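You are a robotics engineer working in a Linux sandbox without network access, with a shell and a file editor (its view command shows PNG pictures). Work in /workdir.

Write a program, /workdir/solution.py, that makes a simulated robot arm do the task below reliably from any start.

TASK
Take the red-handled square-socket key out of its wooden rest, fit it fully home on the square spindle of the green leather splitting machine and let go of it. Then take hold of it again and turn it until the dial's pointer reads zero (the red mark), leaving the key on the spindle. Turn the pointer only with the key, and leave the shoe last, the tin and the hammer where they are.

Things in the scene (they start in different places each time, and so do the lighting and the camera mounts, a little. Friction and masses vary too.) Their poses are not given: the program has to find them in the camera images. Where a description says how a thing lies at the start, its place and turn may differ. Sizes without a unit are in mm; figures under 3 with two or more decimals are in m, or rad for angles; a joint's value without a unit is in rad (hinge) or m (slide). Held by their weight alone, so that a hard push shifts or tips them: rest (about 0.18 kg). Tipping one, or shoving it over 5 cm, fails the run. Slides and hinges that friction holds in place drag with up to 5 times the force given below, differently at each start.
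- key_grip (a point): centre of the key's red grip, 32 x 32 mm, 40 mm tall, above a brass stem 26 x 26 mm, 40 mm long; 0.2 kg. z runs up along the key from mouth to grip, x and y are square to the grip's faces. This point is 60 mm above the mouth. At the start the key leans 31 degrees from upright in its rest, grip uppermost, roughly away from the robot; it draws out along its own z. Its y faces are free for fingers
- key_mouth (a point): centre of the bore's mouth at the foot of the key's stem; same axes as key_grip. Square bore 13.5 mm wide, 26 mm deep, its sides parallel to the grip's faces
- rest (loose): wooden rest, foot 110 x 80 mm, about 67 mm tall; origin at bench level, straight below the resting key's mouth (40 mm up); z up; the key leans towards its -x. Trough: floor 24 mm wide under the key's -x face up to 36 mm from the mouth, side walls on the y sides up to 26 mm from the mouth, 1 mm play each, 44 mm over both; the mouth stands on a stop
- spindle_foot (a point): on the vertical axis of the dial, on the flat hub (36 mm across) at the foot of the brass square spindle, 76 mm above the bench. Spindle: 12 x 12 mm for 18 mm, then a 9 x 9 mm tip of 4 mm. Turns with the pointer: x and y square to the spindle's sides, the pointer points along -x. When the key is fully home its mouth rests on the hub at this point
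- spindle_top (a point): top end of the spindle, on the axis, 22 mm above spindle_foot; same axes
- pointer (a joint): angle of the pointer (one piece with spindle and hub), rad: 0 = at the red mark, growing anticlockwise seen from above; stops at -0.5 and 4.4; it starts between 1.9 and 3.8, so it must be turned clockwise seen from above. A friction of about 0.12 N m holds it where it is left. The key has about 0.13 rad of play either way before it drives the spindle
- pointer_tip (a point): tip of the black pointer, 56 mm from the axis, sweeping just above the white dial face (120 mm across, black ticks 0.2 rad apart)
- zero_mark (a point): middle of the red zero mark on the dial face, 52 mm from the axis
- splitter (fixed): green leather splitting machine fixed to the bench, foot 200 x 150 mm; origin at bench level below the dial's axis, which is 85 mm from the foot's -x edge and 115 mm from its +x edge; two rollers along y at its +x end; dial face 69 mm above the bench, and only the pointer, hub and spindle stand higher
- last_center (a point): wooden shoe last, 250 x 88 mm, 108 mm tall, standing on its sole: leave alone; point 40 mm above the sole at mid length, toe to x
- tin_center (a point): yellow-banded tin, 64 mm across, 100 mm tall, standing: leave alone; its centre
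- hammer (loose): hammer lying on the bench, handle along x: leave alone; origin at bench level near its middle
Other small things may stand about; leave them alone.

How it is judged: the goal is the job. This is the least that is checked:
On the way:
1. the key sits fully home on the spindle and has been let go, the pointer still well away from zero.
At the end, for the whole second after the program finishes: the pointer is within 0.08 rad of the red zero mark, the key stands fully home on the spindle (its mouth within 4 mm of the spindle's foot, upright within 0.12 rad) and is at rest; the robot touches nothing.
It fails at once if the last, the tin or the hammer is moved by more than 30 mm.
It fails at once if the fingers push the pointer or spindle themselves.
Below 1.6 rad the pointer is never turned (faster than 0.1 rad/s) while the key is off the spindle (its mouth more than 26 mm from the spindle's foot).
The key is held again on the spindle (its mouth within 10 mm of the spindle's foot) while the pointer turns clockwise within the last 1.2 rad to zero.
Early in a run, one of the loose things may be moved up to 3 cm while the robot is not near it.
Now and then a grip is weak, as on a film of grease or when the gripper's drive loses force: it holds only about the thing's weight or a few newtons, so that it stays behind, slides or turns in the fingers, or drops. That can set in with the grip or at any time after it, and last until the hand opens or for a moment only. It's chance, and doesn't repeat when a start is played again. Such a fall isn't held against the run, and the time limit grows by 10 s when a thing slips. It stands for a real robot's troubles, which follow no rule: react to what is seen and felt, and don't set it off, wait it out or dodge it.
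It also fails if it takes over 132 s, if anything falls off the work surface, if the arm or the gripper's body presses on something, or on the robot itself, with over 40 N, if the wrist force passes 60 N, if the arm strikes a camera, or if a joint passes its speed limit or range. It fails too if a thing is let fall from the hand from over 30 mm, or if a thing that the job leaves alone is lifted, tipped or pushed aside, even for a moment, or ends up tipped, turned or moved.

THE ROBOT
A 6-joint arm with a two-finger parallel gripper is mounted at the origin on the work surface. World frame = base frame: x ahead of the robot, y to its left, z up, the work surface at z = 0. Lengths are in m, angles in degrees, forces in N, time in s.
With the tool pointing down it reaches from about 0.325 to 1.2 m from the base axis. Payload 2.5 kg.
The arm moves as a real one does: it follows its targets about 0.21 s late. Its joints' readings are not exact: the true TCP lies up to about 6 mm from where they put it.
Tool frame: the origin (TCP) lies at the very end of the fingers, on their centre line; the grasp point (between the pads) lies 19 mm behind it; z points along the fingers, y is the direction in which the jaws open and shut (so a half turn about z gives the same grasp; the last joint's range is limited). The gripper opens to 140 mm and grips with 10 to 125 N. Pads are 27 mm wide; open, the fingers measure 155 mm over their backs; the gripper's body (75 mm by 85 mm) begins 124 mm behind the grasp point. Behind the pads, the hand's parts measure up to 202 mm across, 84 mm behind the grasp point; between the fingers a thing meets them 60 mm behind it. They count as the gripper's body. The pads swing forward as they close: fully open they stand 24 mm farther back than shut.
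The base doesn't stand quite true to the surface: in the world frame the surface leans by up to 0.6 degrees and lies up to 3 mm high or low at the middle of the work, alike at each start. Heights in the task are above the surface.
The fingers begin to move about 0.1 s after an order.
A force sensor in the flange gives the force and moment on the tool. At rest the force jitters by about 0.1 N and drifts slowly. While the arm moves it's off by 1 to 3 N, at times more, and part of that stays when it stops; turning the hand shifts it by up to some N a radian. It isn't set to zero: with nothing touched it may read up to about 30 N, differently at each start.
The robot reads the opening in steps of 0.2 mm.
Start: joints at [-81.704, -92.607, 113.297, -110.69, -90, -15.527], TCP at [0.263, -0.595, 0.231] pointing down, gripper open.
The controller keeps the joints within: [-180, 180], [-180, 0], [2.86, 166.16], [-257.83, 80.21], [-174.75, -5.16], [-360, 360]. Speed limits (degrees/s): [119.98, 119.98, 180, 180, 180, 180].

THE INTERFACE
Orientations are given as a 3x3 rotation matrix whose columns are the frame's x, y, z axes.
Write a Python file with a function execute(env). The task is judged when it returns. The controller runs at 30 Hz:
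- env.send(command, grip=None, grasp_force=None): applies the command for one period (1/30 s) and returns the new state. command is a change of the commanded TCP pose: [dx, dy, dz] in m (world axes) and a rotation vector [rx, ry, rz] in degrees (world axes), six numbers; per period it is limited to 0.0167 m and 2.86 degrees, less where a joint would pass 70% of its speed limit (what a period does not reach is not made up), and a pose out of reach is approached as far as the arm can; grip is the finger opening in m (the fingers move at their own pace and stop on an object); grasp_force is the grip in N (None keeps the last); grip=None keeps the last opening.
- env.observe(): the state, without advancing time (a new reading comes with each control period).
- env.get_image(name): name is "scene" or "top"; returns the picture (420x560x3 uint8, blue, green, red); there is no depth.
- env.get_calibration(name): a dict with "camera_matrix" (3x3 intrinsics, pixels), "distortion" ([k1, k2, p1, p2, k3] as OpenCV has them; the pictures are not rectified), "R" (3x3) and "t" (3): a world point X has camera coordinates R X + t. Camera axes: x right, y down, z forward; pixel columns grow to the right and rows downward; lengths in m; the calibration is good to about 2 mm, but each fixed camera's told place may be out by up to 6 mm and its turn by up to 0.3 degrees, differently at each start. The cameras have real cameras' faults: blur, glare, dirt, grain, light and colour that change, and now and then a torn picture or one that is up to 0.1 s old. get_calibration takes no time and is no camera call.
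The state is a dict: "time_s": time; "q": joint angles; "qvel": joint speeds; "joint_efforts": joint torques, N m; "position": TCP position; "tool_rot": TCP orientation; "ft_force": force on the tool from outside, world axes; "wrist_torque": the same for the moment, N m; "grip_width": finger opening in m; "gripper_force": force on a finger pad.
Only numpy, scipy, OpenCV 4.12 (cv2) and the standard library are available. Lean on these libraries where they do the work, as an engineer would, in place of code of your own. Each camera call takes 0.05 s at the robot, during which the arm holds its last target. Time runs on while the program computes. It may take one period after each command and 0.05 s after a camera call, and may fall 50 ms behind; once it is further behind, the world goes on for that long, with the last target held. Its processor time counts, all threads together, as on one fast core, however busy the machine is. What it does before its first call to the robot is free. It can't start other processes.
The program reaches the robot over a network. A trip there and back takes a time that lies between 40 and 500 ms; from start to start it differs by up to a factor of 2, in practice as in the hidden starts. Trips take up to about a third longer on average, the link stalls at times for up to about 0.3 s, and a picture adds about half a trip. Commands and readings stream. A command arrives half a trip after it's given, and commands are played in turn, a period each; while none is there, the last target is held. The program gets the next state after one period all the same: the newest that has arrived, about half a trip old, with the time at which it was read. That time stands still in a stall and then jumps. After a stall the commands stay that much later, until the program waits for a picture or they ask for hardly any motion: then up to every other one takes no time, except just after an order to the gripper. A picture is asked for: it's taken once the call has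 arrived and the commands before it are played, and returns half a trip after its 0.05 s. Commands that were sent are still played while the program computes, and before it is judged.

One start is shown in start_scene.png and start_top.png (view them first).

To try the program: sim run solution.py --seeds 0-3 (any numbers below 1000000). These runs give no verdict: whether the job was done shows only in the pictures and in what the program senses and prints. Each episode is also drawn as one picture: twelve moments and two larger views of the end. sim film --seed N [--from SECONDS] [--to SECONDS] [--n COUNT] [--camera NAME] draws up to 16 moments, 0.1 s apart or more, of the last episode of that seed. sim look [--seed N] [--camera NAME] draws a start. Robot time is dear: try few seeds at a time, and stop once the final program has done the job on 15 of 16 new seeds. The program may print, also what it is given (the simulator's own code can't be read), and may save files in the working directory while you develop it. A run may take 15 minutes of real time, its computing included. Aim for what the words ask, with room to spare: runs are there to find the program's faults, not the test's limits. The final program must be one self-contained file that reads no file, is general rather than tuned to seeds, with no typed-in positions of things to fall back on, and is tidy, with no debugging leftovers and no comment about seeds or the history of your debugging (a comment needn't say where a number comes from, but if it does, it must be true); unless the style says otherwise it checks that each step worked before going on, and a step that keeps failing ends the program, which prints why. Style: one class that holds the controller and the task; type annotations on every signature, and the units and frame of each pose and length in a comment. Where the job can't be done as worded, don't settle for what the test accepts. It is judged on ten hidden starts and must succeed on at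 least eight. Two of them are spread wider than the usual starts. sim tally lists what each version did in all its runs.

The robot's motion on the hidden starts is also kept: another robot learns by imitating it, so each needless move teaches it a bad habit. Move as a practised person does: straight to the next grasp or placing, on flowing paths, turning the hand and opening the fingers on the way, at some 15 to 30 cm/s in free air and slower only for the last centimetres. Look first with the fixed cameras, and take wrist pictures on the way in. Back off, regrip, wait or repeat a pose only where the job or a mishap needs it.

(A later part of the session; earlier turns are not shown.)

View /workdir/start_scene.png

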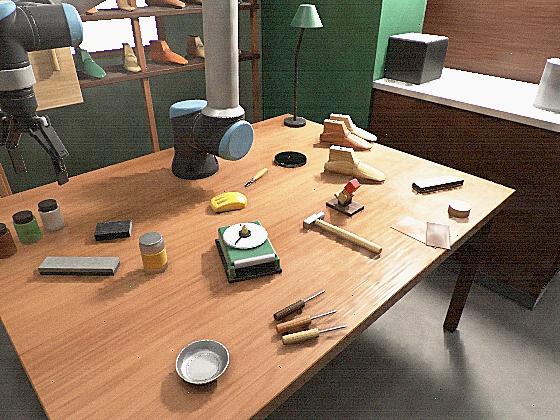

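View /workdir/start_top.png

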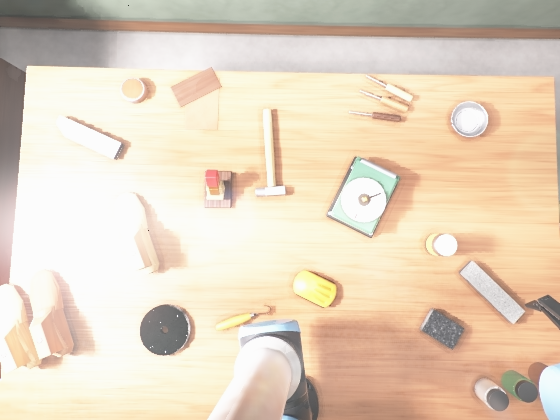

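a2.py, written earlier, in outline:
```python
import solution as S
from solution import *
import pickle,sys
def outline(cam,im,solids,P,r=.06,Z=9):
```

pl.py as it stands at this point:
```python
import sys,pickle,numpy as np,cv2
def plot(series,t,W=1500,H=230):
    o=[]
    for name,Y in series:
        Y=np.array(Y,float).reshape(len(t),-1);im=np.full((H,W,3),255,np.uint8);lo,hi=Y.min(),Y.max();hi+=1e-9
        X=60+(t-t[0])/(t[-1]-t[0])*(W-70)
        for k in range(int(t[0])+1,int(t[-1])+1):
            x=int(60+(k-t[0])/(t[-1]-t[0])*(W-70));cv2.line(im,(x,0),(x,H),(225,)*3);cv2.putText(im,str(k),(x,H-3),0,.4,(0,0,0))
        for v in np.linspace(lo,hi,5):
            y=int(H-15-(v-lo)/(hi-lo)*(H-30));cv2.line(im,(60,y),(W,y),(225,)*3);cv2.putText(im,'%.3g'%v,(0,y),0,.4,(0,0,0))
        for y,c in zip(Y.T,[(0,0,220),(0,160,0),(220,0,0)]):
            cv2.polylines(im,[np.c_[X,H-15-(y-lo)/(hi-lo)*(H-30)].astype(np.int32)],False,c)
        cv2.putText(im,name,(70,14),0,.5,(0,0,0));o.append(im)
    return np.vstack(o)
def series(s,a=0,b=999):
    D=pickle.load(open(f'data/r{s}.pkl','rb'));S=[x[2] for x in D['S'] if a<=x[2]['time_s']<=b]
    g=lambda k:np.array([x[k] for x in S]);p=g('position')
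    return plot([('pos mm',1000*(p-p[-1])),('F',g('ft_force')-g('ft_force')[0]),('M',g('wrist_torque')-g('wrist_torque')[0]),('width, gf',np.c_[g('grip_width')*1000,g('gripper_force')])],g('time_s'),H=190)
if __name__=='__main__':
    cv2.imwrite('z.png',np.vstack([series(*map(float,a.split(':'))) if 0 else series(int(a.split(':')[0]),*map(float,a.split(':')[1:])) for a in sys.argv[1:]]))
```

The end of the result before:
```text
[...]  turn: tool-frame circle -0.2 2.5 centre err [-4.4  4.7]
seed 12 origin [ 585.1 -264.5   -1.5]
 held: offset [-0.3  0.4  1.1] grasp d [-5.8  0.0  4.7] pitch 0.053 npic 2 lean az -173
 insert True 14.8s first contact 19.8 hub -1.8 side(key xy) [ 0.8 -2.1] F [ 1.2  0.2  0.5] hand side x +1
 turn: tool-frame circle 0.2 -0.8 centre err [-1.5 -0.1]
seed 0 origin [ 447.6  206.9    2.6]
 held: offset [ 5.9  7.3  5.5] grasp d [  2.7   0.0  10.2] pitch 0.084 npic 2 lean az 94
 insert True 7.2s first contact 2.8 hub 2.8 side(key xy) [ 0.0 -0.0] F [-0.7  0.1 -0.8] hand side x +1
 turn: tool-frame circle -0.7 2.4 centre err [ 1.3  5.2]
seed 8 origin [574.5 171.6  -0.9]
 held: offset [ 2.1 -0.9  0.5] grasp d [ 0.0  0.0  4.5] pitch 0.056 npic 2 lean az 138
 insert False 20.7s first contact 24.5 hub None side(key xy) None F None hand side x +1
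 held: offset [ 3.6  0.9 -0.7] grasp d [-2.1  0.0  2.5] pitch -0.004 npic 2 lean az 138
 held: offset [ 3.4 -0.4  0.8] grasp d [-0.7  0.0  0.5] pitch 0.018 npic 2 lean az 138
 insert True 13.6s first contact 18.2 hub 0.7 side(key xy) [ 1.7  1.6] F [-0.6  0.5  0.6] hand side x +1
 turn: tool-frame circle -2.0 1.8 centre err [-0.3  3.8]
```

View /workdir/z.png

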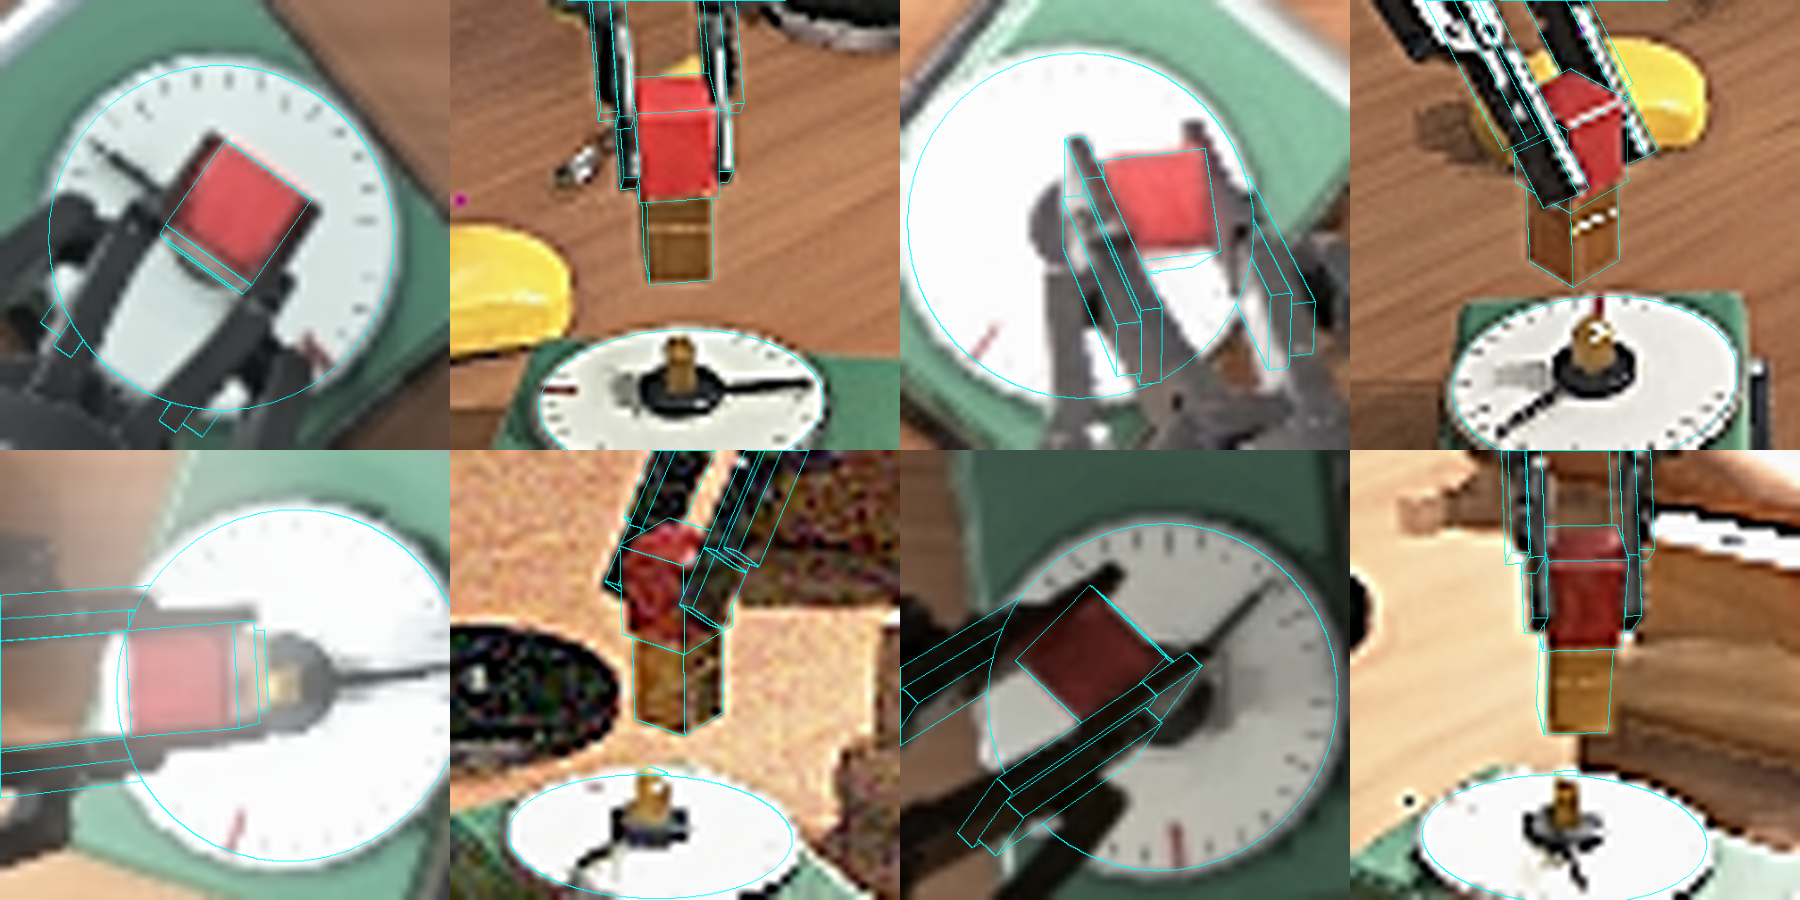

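```bash
cd /workdir; cat > a3.py <<'E'
import pickle,numpy as np,sys
np.set_printoptions(suppress=True,linewidth=200,precision=2,floatmode='fixed',sign=' ')
for s in map(int,sys.argv[1:]):
  D=pickle.load(open(f'data/r{s}.pkl','rb'));e=[e for e in D['N']['ev'] if e['name']=='close'][0];S=[x[2] for x in D['S'][e['i0']+17:e['i1']+42]];print(s)
  K=[e for e in D['N']['ev'] if e['name']=='follow_rest'][0]['r'][:3,:3]
  for k,x in list(enumerate(S))[::3]:
    print('%.2f'%(x['time_s']),1000*(x['position']-S[0]['position'])@K,(x['ft_force']-S[0]['ft_force'])@K,(x['wrist_torque']-S[0]['wrist_torque'])@K,'%.1f %.1f'%(x['grip_width']*1000,x['gripper_force']))
E
python3 a3.py 0 8 12; sim film --seed 0 --from 6.0 --to 8.6 --n 8
```

```text
0
6.78 [ 0.00  0.00  0.00] [ 0.00  0.00  0.00] [ 0.00  0.00  0.00] 53.1 0.0
6.92 [-0.56  0.03 -0.69] [ 0.38 -0.41  0.27] [ 0.00  0.01  0.02] 44.4 0.0
7.03 [-0.71  0.04 -0.84] [ 0.21 -0.57  0.83] [-0.19  0.07  0.14] 39.2 0.3
7.13 [-0.79 -0.06 -0.84] [ 0.65 -1.18  0.61] [-0.13  0.01  0.11] 34.7 0.2
7.22 [-0.80 -0.03 -0.80] [ 1.41 -2.31  2.15] [-0.60 -0.00  0.39] 32.5 9.7
7.30 [-0.80 -0.02 -0.79] [ 1.25 -2.40  2.36] [-0.59 -0.00  0.38] 32.5 9.7
7.41 [-0.78 -0.09 -0.91] [ 0.71  2.28 -0.36] [ 0.72 -0.15 -0.45] 31.7 11.1
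7.48 [-0.79 -0.01 -0.89] [-0.13 -0.92  1.00] [-0.27  0.04  0.19] 31.7 11.2
7.62 [-0.78 -0.02 -0.89] [-0.02 -0.76  0.88] [-0.22  0.03  0.12] 31.7 11.2
7.72 [-0.76 -0.04 -0.87] [-0.74 -0.35  0.49] [-0.07  0.04  0.04] 31.2 28.1
7.83 [-0.76 -0.04 -0.87] [-0.68 -0.14  0.06] [ 0.00  0.05  0.01] 31.2 28.1
7.92 [-0.75 -0.06 -0.83] [-0.83 -0.24 -0.31] [-0.02 -0.03  0.02] 31.2 27.2
8.03 [-0.67 -0.21 -0.35] [-0.78  0.22 -2.06] [ 0.07 -0.32 -0.05] 31.2 23.6
8.12 [-0.66 -0.26  2.80] [-1.26 -0.33 -2.65] [-0.02 -0.10  0.01] 29.0 91.2
8.23 [-0.71 -0.27 10.36] [-0.75  0.58 -2.24] [ 0.03 -0.11  0.00] 29.0 91.2
8.33 [-0.78 -0.18 20.25] [-1.01  1.71 -1.69] [ 0.02 -0.05 -0.00] 29.0 91.2
8.42 [-0.82 -0.12 29.52] [-0.81  0.29 -2.19] [ 0.01 -0.06  0.01] 29.0 91.2
8.51 [-0.82 -0.12 40.14] [-2.25 -1.00 -2.03] [ 0.02  0.01 -0.02] 29.0 91.2
8.62 [-0.07 -1.82 52.84] [-2.03  2.51 -2.34] [ 0.20  0.08 -0.12] 29.0 91.3
8.73 [ 3.02 -9.11 60.76] [-3.61  1.75 -0.18] [ 0.19  0.12 -0.13] 29.0 91.4
8.82 [  6.96 -18.56  63.60] [-2.70  0.09 -2.24] [ 0.03 -0.01  0.01] 29.0 91.4
8
6.54 [ 0.00  0.00  0.00] [ 0.00  0.00  0.00] [ 0.00  0.00  0.00] 50.6 0.0
6.66 [-0.44  0.02 -0.52] [ 0.53  0.10 -0.15] [ 0.01 -0.01 -0.00] 48.1 0.0
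6.76 [-0.60 -0.01 -0.66] [ 0.29 -0.35  0.26] [ 0.01  0.01 -0.01] 43.6 0.0
6.86 [-0.66 -0.04 -0.68] [ 0.22  0.30 -0.01] [ 0.04 -0.00 -0.03] 39.2 0.0
6.94 [-0.68 -0.05 -0.72] [-0.25 -2.72  1.49] [-0.53  0.21  0.35] 35.0 0.8
7.05 [-0.69 -0.01 -0.69] [ 1.08 -1.89  1.00] [-0.27 -0.06  0.14] 32.7 9.6
7.15 [-0.69 -0.01 -0.68] [ 1.18 -1.66  0.88] [-0.28 -0.04  0.14] 32.7 9.6
7.25 [-0.69 -0.01 -0.69] [ 0.97 -1.67  1.11] [-0.28 -0.04  0.15] 32.7 9.6
7.36 [-0.69 -0.01 -0.67] [ 1.16 -1.67  1.14] [-0.29 -0.05  0.15] 32.7 9.6
7.43 [-0.69 -0.00 -0.68] [ 1.04 -1.62  0.92] [-0.27 -0.05  0.16] 32.7 9.6
7.53 [-0.69 -0.03 -0.68] [ 1.31 -1.34  0.96] [-0.23 -0.07  0.11] 32.7 9.6
7.65 [-0.75  0.05 -0.28] [ 5.44 -2.00  4.30] [-0.25 -0.57  0.12] 30.0 72.2
7.75 [-0.77  0.07 -0.19] [ 5.17 -1.92  4.83] [-0.26 -0.51  0.10] 29.8 87.5
7.83 [-0.75  0.08 -0.18] [ 4.96 -2.03  4.26] [-0.17 -0.52  0.08] 29.8 87.5
7.88 [-0.71  0.05 -0.12] [ 3.01 -0.91  1.38] [ 0.08 -0.44 -0.07] 29.8 87.3
8.03 [-0.54 -0.17  3.39] [-0.03 -0.41 -2.80] [-0.02 -0.11  0.01] 29.5 87.3
8.16 [-0.61 -0.15 12.80] [-1.12 -0.23 -2.75] [ 0.01 -0.08 -0.00] 29.5 87.3
8.26 [-0.69 -0.09 23.15] [-1.21 -0.44 -3.50] [ 0.01 -0.03  0.00] 29.5 87.3
8.35 [-0.75 -0.06 33.53] [-1.19 -1.49 -2.16] [-0.01 -0.03 -0.00] 29.5 87.3
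8.46 [-0.62 -0.49 46.04] [-1.09 -0.80 -2.30] [ 0.09  0.05 -0.06] 29.5 87.3
8.56 [ 0.70 -4.12 55.92] [-0.69  1.38 -1.80] [ 0.19  0.15 -0.13] 29.5 87.4
8.66 [  4.56 -14.50  61.75] [-0.79  0.56 -1.23] [ 0.18  0.12 -0.15] 29.5 87.4
12
7.98 [ 0.00  0.00  0.00] [ 0.00  0.00  0.00] [ 0.00  0.00  0.00] 48.6 0.0
8.10 [-0.30 -0.01 -0.36] [ 0.24 -0.25  0.01] [-0.00 -0.01  0.00] 43.6 0.0
8.20 [-0.40 -0.02 -0.45] [-0.28  0.39  0.18] [ 0.09 -0.02 -0.07] 39.2 0.2
8.30 [-0.48  0.02 -0.39] [ 0.11  0.70  0.10] [ 0.23  0.09 -0.16] 34.7 0.4
8.40 [-0.48 -0.00 -0.42] [ 0.93  0.69  0.85] [ 0.23 -0.04 -0.17] 31.7 10.7
8.43 [-0.48  0.00 -0.43] [ 0.88  0.69  1.02] [ 0.23 -0.04 -0.16] 31.7 10.7
8.59 [-0.49  0.00 -0.43] [ 0.64  0.69  0.85] [ 0.23 -0.04 -0.17] 31.7 10.7
8.69 [-0.49  0.00 -0.42] [ 0.82  0.54  0.79] [ 0.23 -0.07 -0.17] 31.7 10.7
8.79 [-0.48  0.01 -0.42] [ 0.66  0.29  0.53] [ 0.18 -0.04 -0.13] 31.7 10.7
8.85 [-0.49 -0.00 -0.33] [ 3.07  0.78  1.86] [ 0.26 -0.45 -0.17] 31.0 42.9
8.93 [-0.50 -0.03 -0.20] [ 4.35  0.70  2.95] [ 0.25 -0.57 -0.17] 30.3 72.9
9.09 [-0.49 -0.04 -0.14] [ 4.18  0.47  2.99] [ 0.20 -0.56 -0.15] 29.8 88.1
9.19 [-0.36  0.01  0.13] [-0.39 -0.03 -2.41] [-0.03 -0.27  0.00] 29.8 88.0
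9.30 [-0.30  0.10  3.19] [-1.70 -0.91 -3.15] [ 0.03 -0.13 -0.03] 29.8 88.0
9.38 [-0.33  0.10  8.65] [-1.81 -0.33 -3.79] [ 0.02 -0.10 -0.01] 29.8 88.0
9.50 [-0.43  0.05 19.78] [-1.29 -0.82 -1.62] [-0.01 -0.07  0.00] 29.8 88.0
9.60 [-0.51  0.02 30.90] [-1.69 -0.84 -2.44] [ 0.04 -0.07 -0.02] 29.8 88.0
9.69 [-0.57  0.13 41.56] [-1.31 -0.70 -2.85] [-0.00 -0.02  0.05] 29.8 88.0
9.79 [-0.93  2.20 53.01] [-1.76 -2.49 -1.95] [-0.14 -0.01  0.13] 29.8 88.0
9.88 [-1.90  8.38 61.48] [-1.16 -1.46 -2.01] [-0.21 -0.03  0.15] 29.8 88.0
9.99 [-4.66 26.66 70.70] [-1.07 -1.84 -1.65] [-0.14 -0.06  0.08] 29.8 88.0
picture: /workdir/pics/part_0_0.png
```

```bash
cd /workdir; cat > a4.py <<'E'
from a2 import *
o=[]
for s in map(int,sys.argv[1:]):
  D=pickle.load(open(f'data/r{s}.pkl','rb'));ev=D['N']['ev'];ref={n:pre(n,im) for n,im,*_ in D['I'][:2]}
  for k,e in enumerate([e for e in ev if e['name']=='see_seated_key'][:2]):
    P=e['post'];V={n:(P['cameras'][n],pre(n,im)) for n,im,*_ in D['I'][e['j0']-2:e['j0']]};c=P['origin']+(0,0,.136)
    K,q=find_loose_key(V,ref,c,[0]);yaw=np.arctan2(K[1,0],K[0,0])
    t,_=fit({'top':V['top']},lambda p,n:key_solids(V[n][0],pose(c+(p[0],p[1],0),(0,0,p[2]))),np.array([0,0,yaw]),[.001,.001,.05],[0,1],backdrops=ref)
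    d=c-eye(V['scene'][0]);l=np.array([d[1],-d[0],0])/np.hypot(*d[:2])
    u,_=fit({'scene':V['scene']},lambda p,n:key_solids(V[n][0],pose(c+p[0]*l+(0,0,p[1]),(0,0,t[2]))),np.zeros(2),[.001,.001],[0,1],backdrops=ref)
    d=c-eye(V['top'][0])
    print(s,'both',(K[:3,3]-c)*1000,'tilt',K[:2,2]*1000,'top',t[:2]*1000,'los',d[:2]/-d[2]*100,'scene lat,z',u*1000,'key-ptr %.3f'%((t[2]-P['rotor_yaw']+np.pi/4)%(np.pi/2)-np.pi/4),'ptr %.3f'%((P['rotor_yaw']-P['zero_yaw']+1)%(2*np.pi)-1))
    if k==0:
      for n in V:o.append(outline(*V[n],splitter_solids(P['origin'],P['zero_yaw'],P['rotor_yaw'])[3:7]+key_solids(V[n][0],pose(c,(0,0,t[2]))),c-(0,0,.04),.07))
while len(o)%4:o.append(o[0]*0)
cv2.imwrite('z.png',np.vstack([np.hstack(o[i:i+4]) for i in range(0,len(o),4)]))
E
python3 a4.py 1 12 0 8
cat > a5.py <<'E'
from a2 import *
for s in (0,1,3,8,9,11,12,22):
  D=pickle.load(open(f'data/p{s}.pkl','rb'));V={n:(D['cal'][n],pre(n,D['im'][n][0])) for n in('top','scene')}
  pl,y,q=find_resting_key(V,grid_peak(red_map(V,.091)),.091,np.pi+np.arange(-1.5,1.51,.125))
  def m(p,n):
    S.REST_LEAN=p[5];return rest_solids(V[n][0],np.append(p[1:3] if n=='top' else p[3:5],.091),p[0])
  p,q=fit(V,m,np.r_[y,pl['top'],pl['scene'],np.radians(31)],[.05]+[.0015]*4+[.04],[0,1]);S.REST_LEAN=np.radians(31);print(s,np.degrees(p[5]).round(1),round(p[0]-y,3))
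E
python3 a5.py
```

View /workdir/z.png

```text
1 both [-0.8  0.1 -0.7] tilt [ 22.6 -19.8] top [-0.4 -0.2] los [ 5.9 -5.1] scene lat,z [-0.4 -0.4] key-ptr -0.086 ptr 0.015
12 both [-2.2  1.1 -1.9] tilt [ 26.2 -21.3] top [-0.9  1.7] los [  8.2 -19.4] scene lat,z [-0.6 -0.1] key-ptr -0.112 ptr 0.060
12 both [-1.9  1.8 -1.6] tilt [ 29.4 -14.9] top [-0.9  2.9] los [  8.2 -19.4] scene lat,z [-0.2  0.0] key-ptr -0.180 ptr -0.032
0 both [ 0.9 -3.2  2.6] tilt [-11.8  -2.6] top [ 0.1 -2.1] los [-3.4 24.3] scene lat,z [-0.6  1.3] key-ptr -0.123 ptr 0.008
8 both [ 0.4 -1.2  1.3] tilt [  0.2 -29.2] top [ 0.3 -1.5] los [  6.2  19.2] scene lat,z [ 0.5  0.4] key-ptr -0.121 ptr 0.069
8 both [ 0.5 -0.6  0.6] tilt [ 2.2 -9.8] top [ 0.1 -1.3] los [  6.2  19.2] scene lat,z [ 0.6  0.4] key-ptr -0.170 ptr -0.101
0 31.3 -0.029
1 32.4 0.014
3 32.1 -0.037
8 31.9 -0.042
9 30.5 0.026
11 31.8 -0.037
12 32.1 -0.009
22 33.7 -0.012
```

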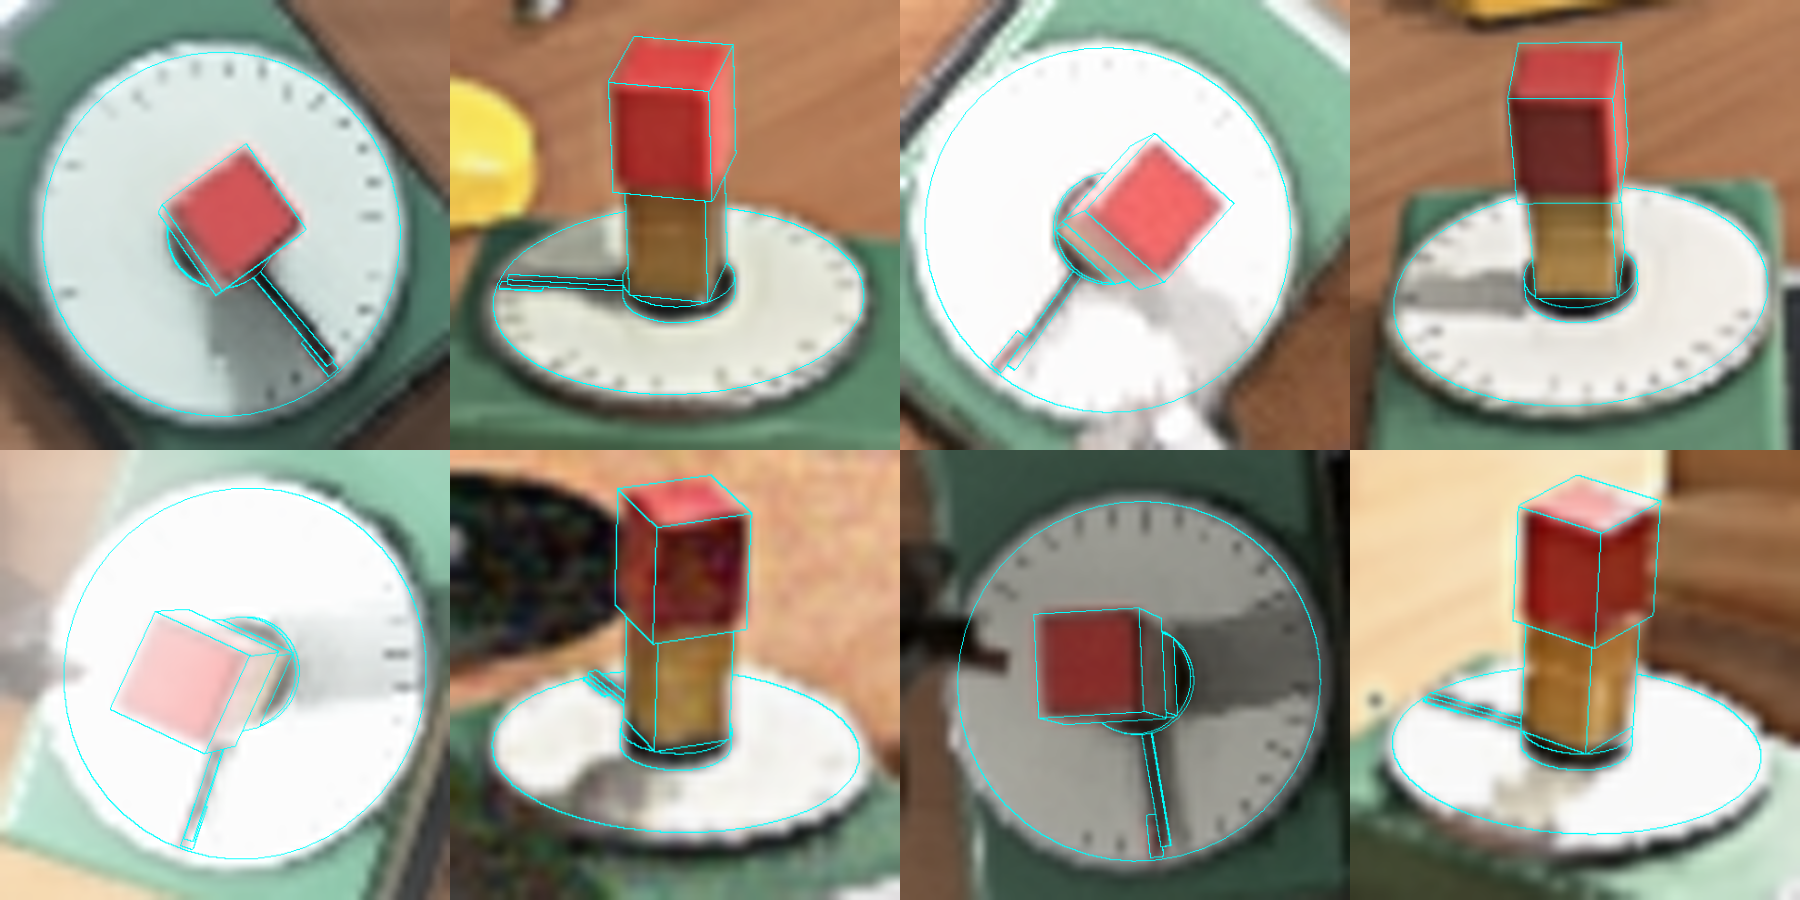

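```bash
cd /workdir; cat > a6.py <<'E'
from a2 import *
for gam in (1,2.2):
 G=lambda im:(255*(im/255.)**gam).astype(np.float32)
 print('gamma',gam)
 for s in map(int,sys.argv[1:]):
  D=pickle.load(open(f'data/r{s}.pkl','rb'));ev=D['N']['ev'];ref={n:G(pre(n,im)) for n,im,*_ in D['I'][:2]}
  for k,e in enumerate([e for e in ev if e['name']=='see_seated_key'][:2]):
    P=e['post'];V={n:(P['cameras'][n],G(pre(n,im))) for n,im,*_ in D['I'][e['j0']-2:e['j0']]};c=P['origin']+(0,0,.136);yaw=P['rotor_yaw']-.12
    out=[]
    Q=ev[0]['post'];V0={'top':(P['cameras']['top'],ref['top'])}
    for f in([3,8],[6,8]):
      d,_=fit(V0,lambda p,n:splitter_solids(Q['origin']+(p[0],p[1],0),Q['zero_yaw'],Q['rotor_yaw']),np.zeros(2),[.001]*2,f,tie=10);out+=['dial',d*1000]
    for free in(0,1):
     for tie in(.3,3):
      def m(p,n):
        e=p[3] if free else 0;K=pose(c+(p[0],p[1],0),(0,0,p[2]))
        return [(1,place(K,box(-16+e,16-e,-16+e,16-e,-20+e,20-e))),(.5,place(K,box(-13+e,13-e,-13+e,13-e,-60,-20+e)))]
      t,_=fit({'top':V['top']},m,np.array([0,0,yaw,0]),[.001,.001,.05,.7],[0,1],backdrops=ref,tie=tie);out+=[t[:2]*1000,'%.1f'%t[3]]
    print('%2d'%s,*out)
E
python3 a6.py 1 12 0 8
```

```text
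gamma 1
 1 dial [-0.0 -0.1] dial [-1.0 -0.6] [-0.5 -0.1] 0.0 [-0.4 -0.2] 0.0 [ 0.3 -0.8] 1.1 [ 0.4 -1.0] 1.3
12 dial [-0.0 -0.0] dial [-0.5 -0.4] [-1.0  1.8] 0.0 [-1.0  2.0] 0.0 [-0.5  1.0] 1.1 [-0.9  0.1] 1.4
12 dial [-0.0 -0.0] dial [-0.5 -0.4] [-1.0  2.9] 0.0 [-1.7  2.3] 0.0 [-0.5  1.4] 1.3 [-0.3 -0.9] 2.6
 0 dial [ 0.0 -0.0] dial [ 0.0 -0.0] [ 0.1 -2.1] 0.0 [-0.1 -2.0] 0.0 [ 0.1  0.1] 1.6 [ 0.2  0.1] 1.6
 8 dial [-0.0 -0.0] dial [ 0.1 -0.5] [ 0.3 -1.5] 0.0 [ 0.3 -1.6] 0.0 [ 0.6 -0.7] 0.8 [ 0.6 -0.7] 0.9
 8 dial [-0.0 -0.0] dial [ 0.1 -0.5] [ 0.2 -1.2] 0.0 [ 0.3 -1.2] 0.0 [ 0.5 -0.4] 0.8 [ 0.6 -0.4] 0.8
gamma 2.2
 1 dial [ 0.3  0.3] dial [-1.0 -0.5] [ 0.0 -0.2] 0.0 [ 0.2 -0.2] 0.0 [ 1.2 -1.0] 1.3 [ 1.3 -1.1] 1.3
12 dial [-0.1 -0.1] dial [-0.9 -0.2] [-0.9  1.1] 0.0 [-1.1  1.4] 0.0 [-0.2  0.8] 0.9 [-0.6 -0.1] 1.3
12 dial [-0.1 -0.1] dial [-0.9 -0.2] [-1.2  2.6] 0.0 [-1.6  2.1] 0.0 [-0.4  1.4] 1.2 [-0.4 -0.7] 2.3
 0 dial [-0.0 -0.0] dial [-0.0  0.0] [ 0.1 -2.0] 0.0 [ 0.1 -2.0] 0.0 [ 0.0  0.6] 1.7 [ 0.0  0.6] 1.7
 8 dial [-0.4  0.8] dial [-0.2 -0.1] [ 0.6 -0.9] 0.0 [ 0.6 -1.0] 0.0 [ 1.0  0.3] 1.0 [ 1.0  0.1] 0.9
 8 dial [-0.4  0.8] dial [-0.2 -0.1] [ 0.5 -0.7] 0.0 [ 0.6 -0.7] 0.0 [ 0.9  0.1] 0.8 [ 0.9  0.1] 0.7
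```

```bash
cd /workdir; cat > a7.py <<'E'
from a2 import *
from pl import plot
o=[]
for s in map(int,sys.argv[1:]):
  D=pickle.load(open(f'data/r{s}.pkl','rb'));ev=D['N']['ev'];T=[e for e in ev if e['name']=='turn' and 'post' in e];R=[e for e in ev if e['name']=='read_pointer' and 'post' in e]
  for e in T[:4]:
    r=[x for x in R if x['i0']>=e['i1']];c=[x for x in ev if x['name']=='close' and e['i0']<=x['i0']<e['i1']][0]
    St=[x[2] for x in D['S'][c['i0']+12:e['i1']+24]];g=lambda k:np.array([x[k] for x in St]);y=np.unwrap(np.arctan2(g('tool_rot')[:,1,0],g('tool_rot')[:,0,0]))
    ptr=lambda P:(P['rotor_yaw']-P['zero_yaw']+1)%(2*np.pi)-1
    M=g('wrist_torque')-g('wrist_torque')[0];F=g('ft_force')-g('ft_force')[0];i=np.flatnonzero(g('gripper_force')>50)[-1]
    print(s,'ptr %.3f -> %.3f'%(ptr(e['pre']),ptr(r[0]['post'])),'hand %.3f lost %.3f'%(y[0]-y[-1],abs(y[0]-y[-1])-abs(ptr(e['pre'])-ptr(r[0]['post']))),'end torque %.2f'%(M[i-3:i,2].mean()-M[i+3:i+7,2].mean()),'end F',F[i-3:i].mean(0)-F[i+3:i+7].mean(0),'Mz@.35 %.2f'%np.interp(.35,abs(y-y[0]),M[:,2]),'slope %.2f'%(M[i+3:i+7,2].mean()/(y[0]-y[-1])))
    o.append(plot([('F %d'%s,F),('Mz, yaw/4',np.c_[M[:,2],(y[0]-y)/4]),('pos',1000*(g('position')-g('position')[0]))],g('time_s'),W=600,H=150))
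while len(o)%3:o.append(o[0]*0)
cv2.imwrite('z.png',np.vstack([np.hstack(o[i:i+3]) for i in range(0,len(o),3)]))
E
python3 a7.py 1 12 0 8
```

View /workdir/z.png

```text
1 ptr 3.410 -> 0.015 hand 3.594 lost 0.200 end torque 0.52 end F [ 1.7  1.2 -2.5] Mz@.35 0.48 slope 0.06
12 ptr 2.371 -> 0.060 hand 2.719 lost 0.407 end torque 0.38 end F [-7.1 -4.5  1.8] Mz@.35 0.46 slope -0.39
12 ptr 0.060 -> -0.032 hand 0.324 lost 0.232 end torque 0.37 end F [-4.7 -9.1 -3.9] Mz@.35 -0.17 slope -0.56
0 ptr 1.959 -> 0.008 hand 2.121 lost 0.170 end torque 0.44 end F [-5.9  7.0  3.3] Mz@.35 0.50 slope 0.04
8 ptr 2.272 -> 0.069 hand 2.395 lost 0.192 end torque 0.53 end F [ 0.0  5.8 -1.9] Mz@.35 0.55 slope 0.03
8 ptr 0.069 -> -0.101 hand 0.341 lost 0.171 end torque 0.54 end F [-15.8  -4.8  13.5] Mz@.35 0.02 slope 0.03
8 ptr -0.101 -> -0.099 hand -0.273 lost 0.271 end torque -0.39 end F [ 2.9  2.0 -5.1] Mz@.35 -0.05 slope 0.14
8 ptr -0.099 -> 0.113 hand -0.370 lost 0.158 end torque -0.52 end F [ 10.5   3.2 -12.3] Mz@.35 -0.53 slope 0.02
```

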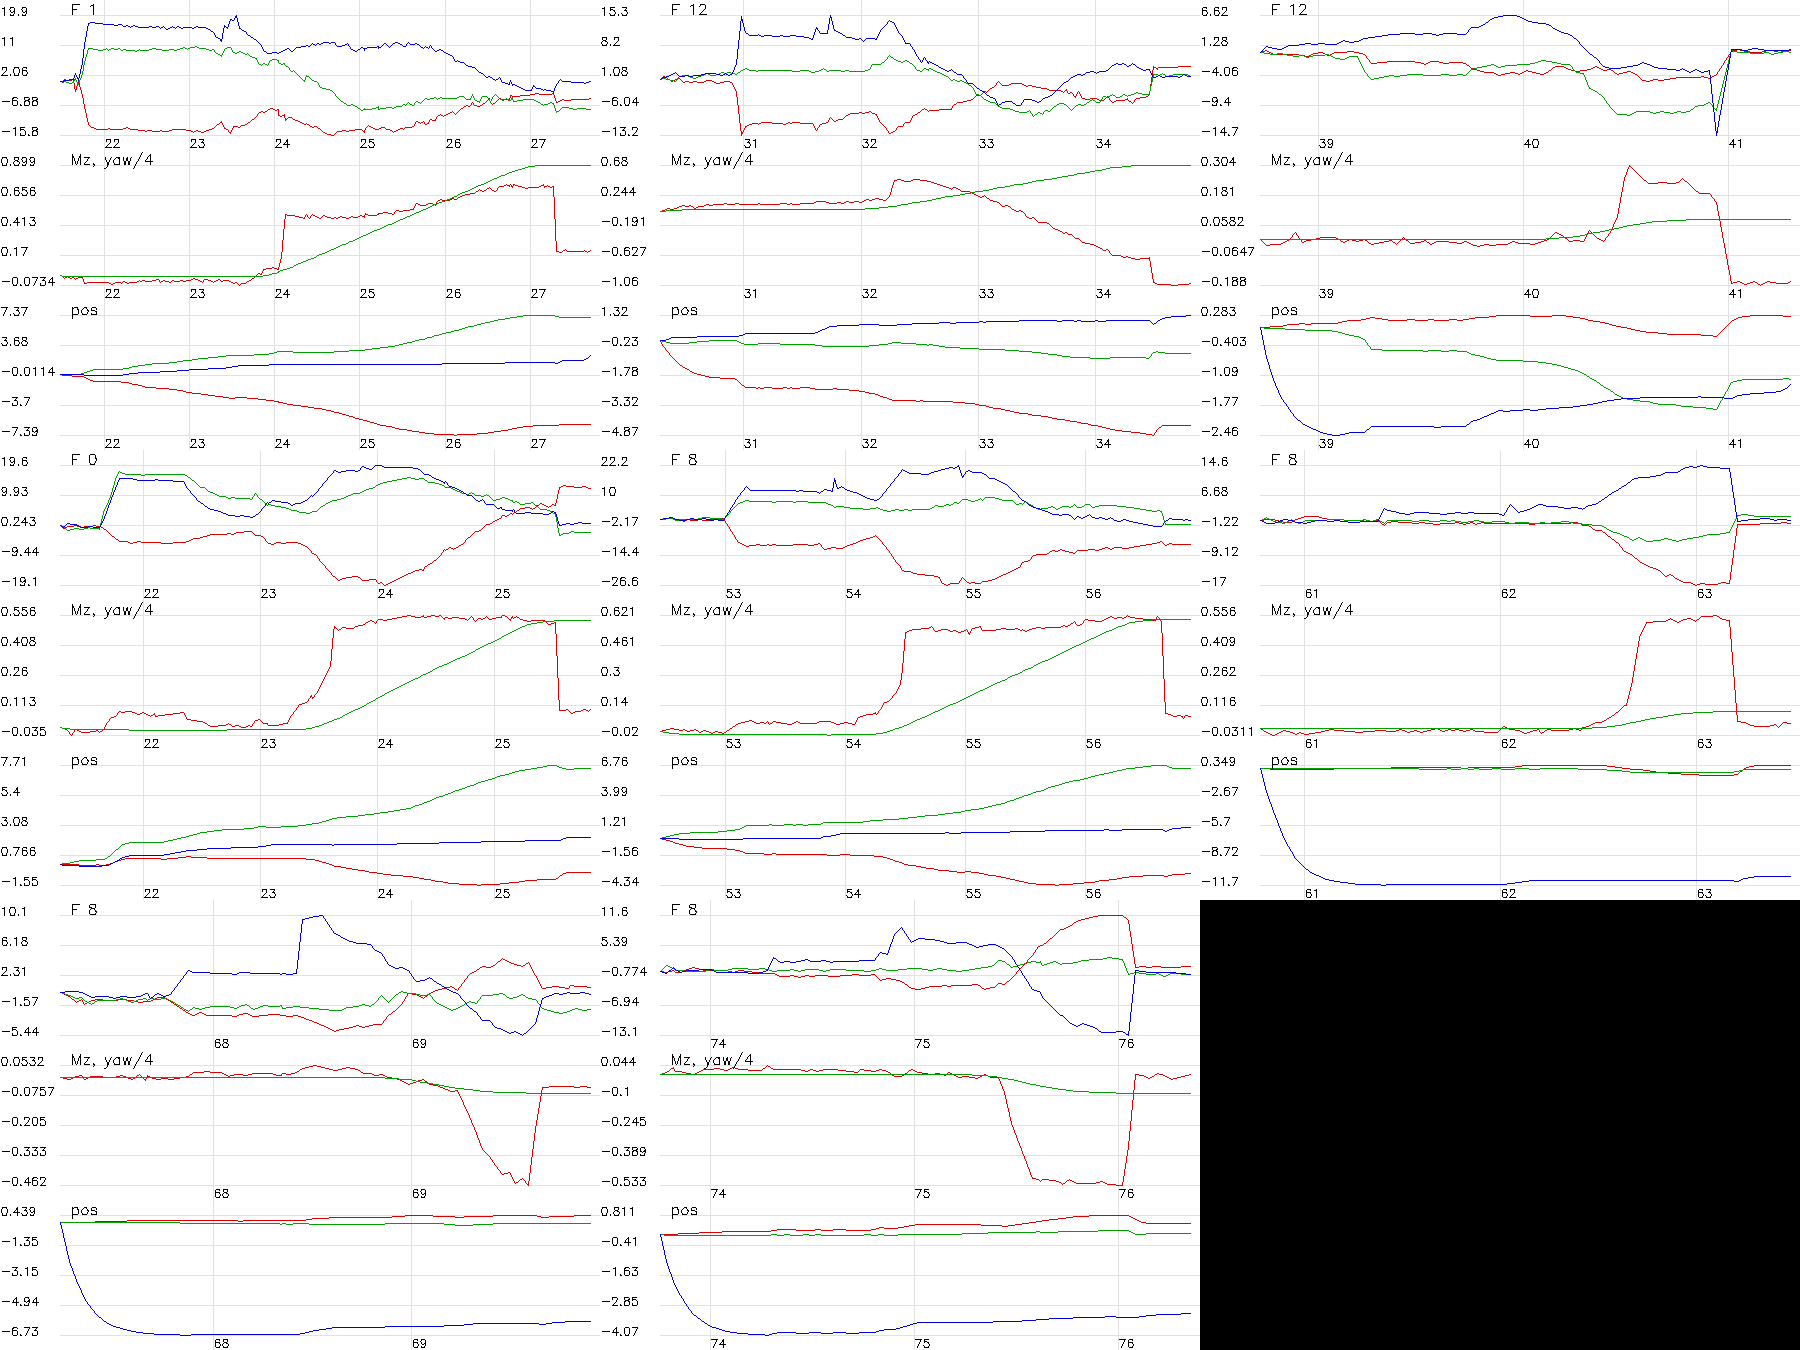

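```bash
cd /workdir; cat > a8.py <<'E'
from a2 import *
o=[]
for s in map(int,sys.argv[1:]):
  D=pickle.load(open(f'data/r{s}.pkl','rb'));ev=D['N']['ev']
  for e in [e for e in ev if e['name']=='read_pointer'][:4]:
    P=e['post'];V={n:(P['cameras'][n],pre(n,im)) for n,im,*_ in D['I'][e['j0']-2:e['j0']]};col=[]
    w=lambda y:(y-P['zero_yaw']+1)%(2*np.pi)-1
    for n in V:
      a,r=np.meshgrid(np.linspace(-.5,.5,201),np.linspace(.015,.065,150));a=a+P['zero_yaw']
      z=sample(*V[n],P['origin']+np.stack([-r*np.cos(a),-r*np.sin(a),r*0+.072],-1)).astype('uint8');z[:15,100]=z[-15:,100]=(0,255,0);x=int(100+200*w(P['rotor_yaw']));z[:8,x]=z[-8:,x]=(255,0,0);col.append(z)
    o.append(np.vstack(col));print(s,'%.3f'%w(P['rotor_yaw']),[(round(w(y),3),c) for y,c in(darkest_spoke({n:V[n]},{n:P['origin']}) for n in V)])
cv2.imwrite('z.png',np.hstack(o))
E
python3 a8.py 1 12 0 8
```

View /workdir/z.png

```text
1 0.015 [(np.float64(0.033), 63.0), (np.float64(0.033), 74.0)]
12 0.060 [(np.float64(0.052), 89.0), (np.float64(1.657), 12.0)]
12 -0.032 [(np.float64(-0.053), 77.0), (np.float64(0.436), 8.0)]
0 0.008 [(np.float64(0.003), 60.0), (np.float64(1.958), 19.0)]
8 0.069 [(np.float64(0.072), 69.0), (np.float64(0.072), 78.0)]
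8 -0.101 [(np.float64(-0.067), 74.0), (np.float64(-0.102), 66.0)]
8 -0.099 [(np.float64(-0.102), 69.0), (np.float64(-0.102), 67.0)]
8 0.113 [(np.float64(0.107), 62.0), (np.float64(0.072), 46.0)]
```

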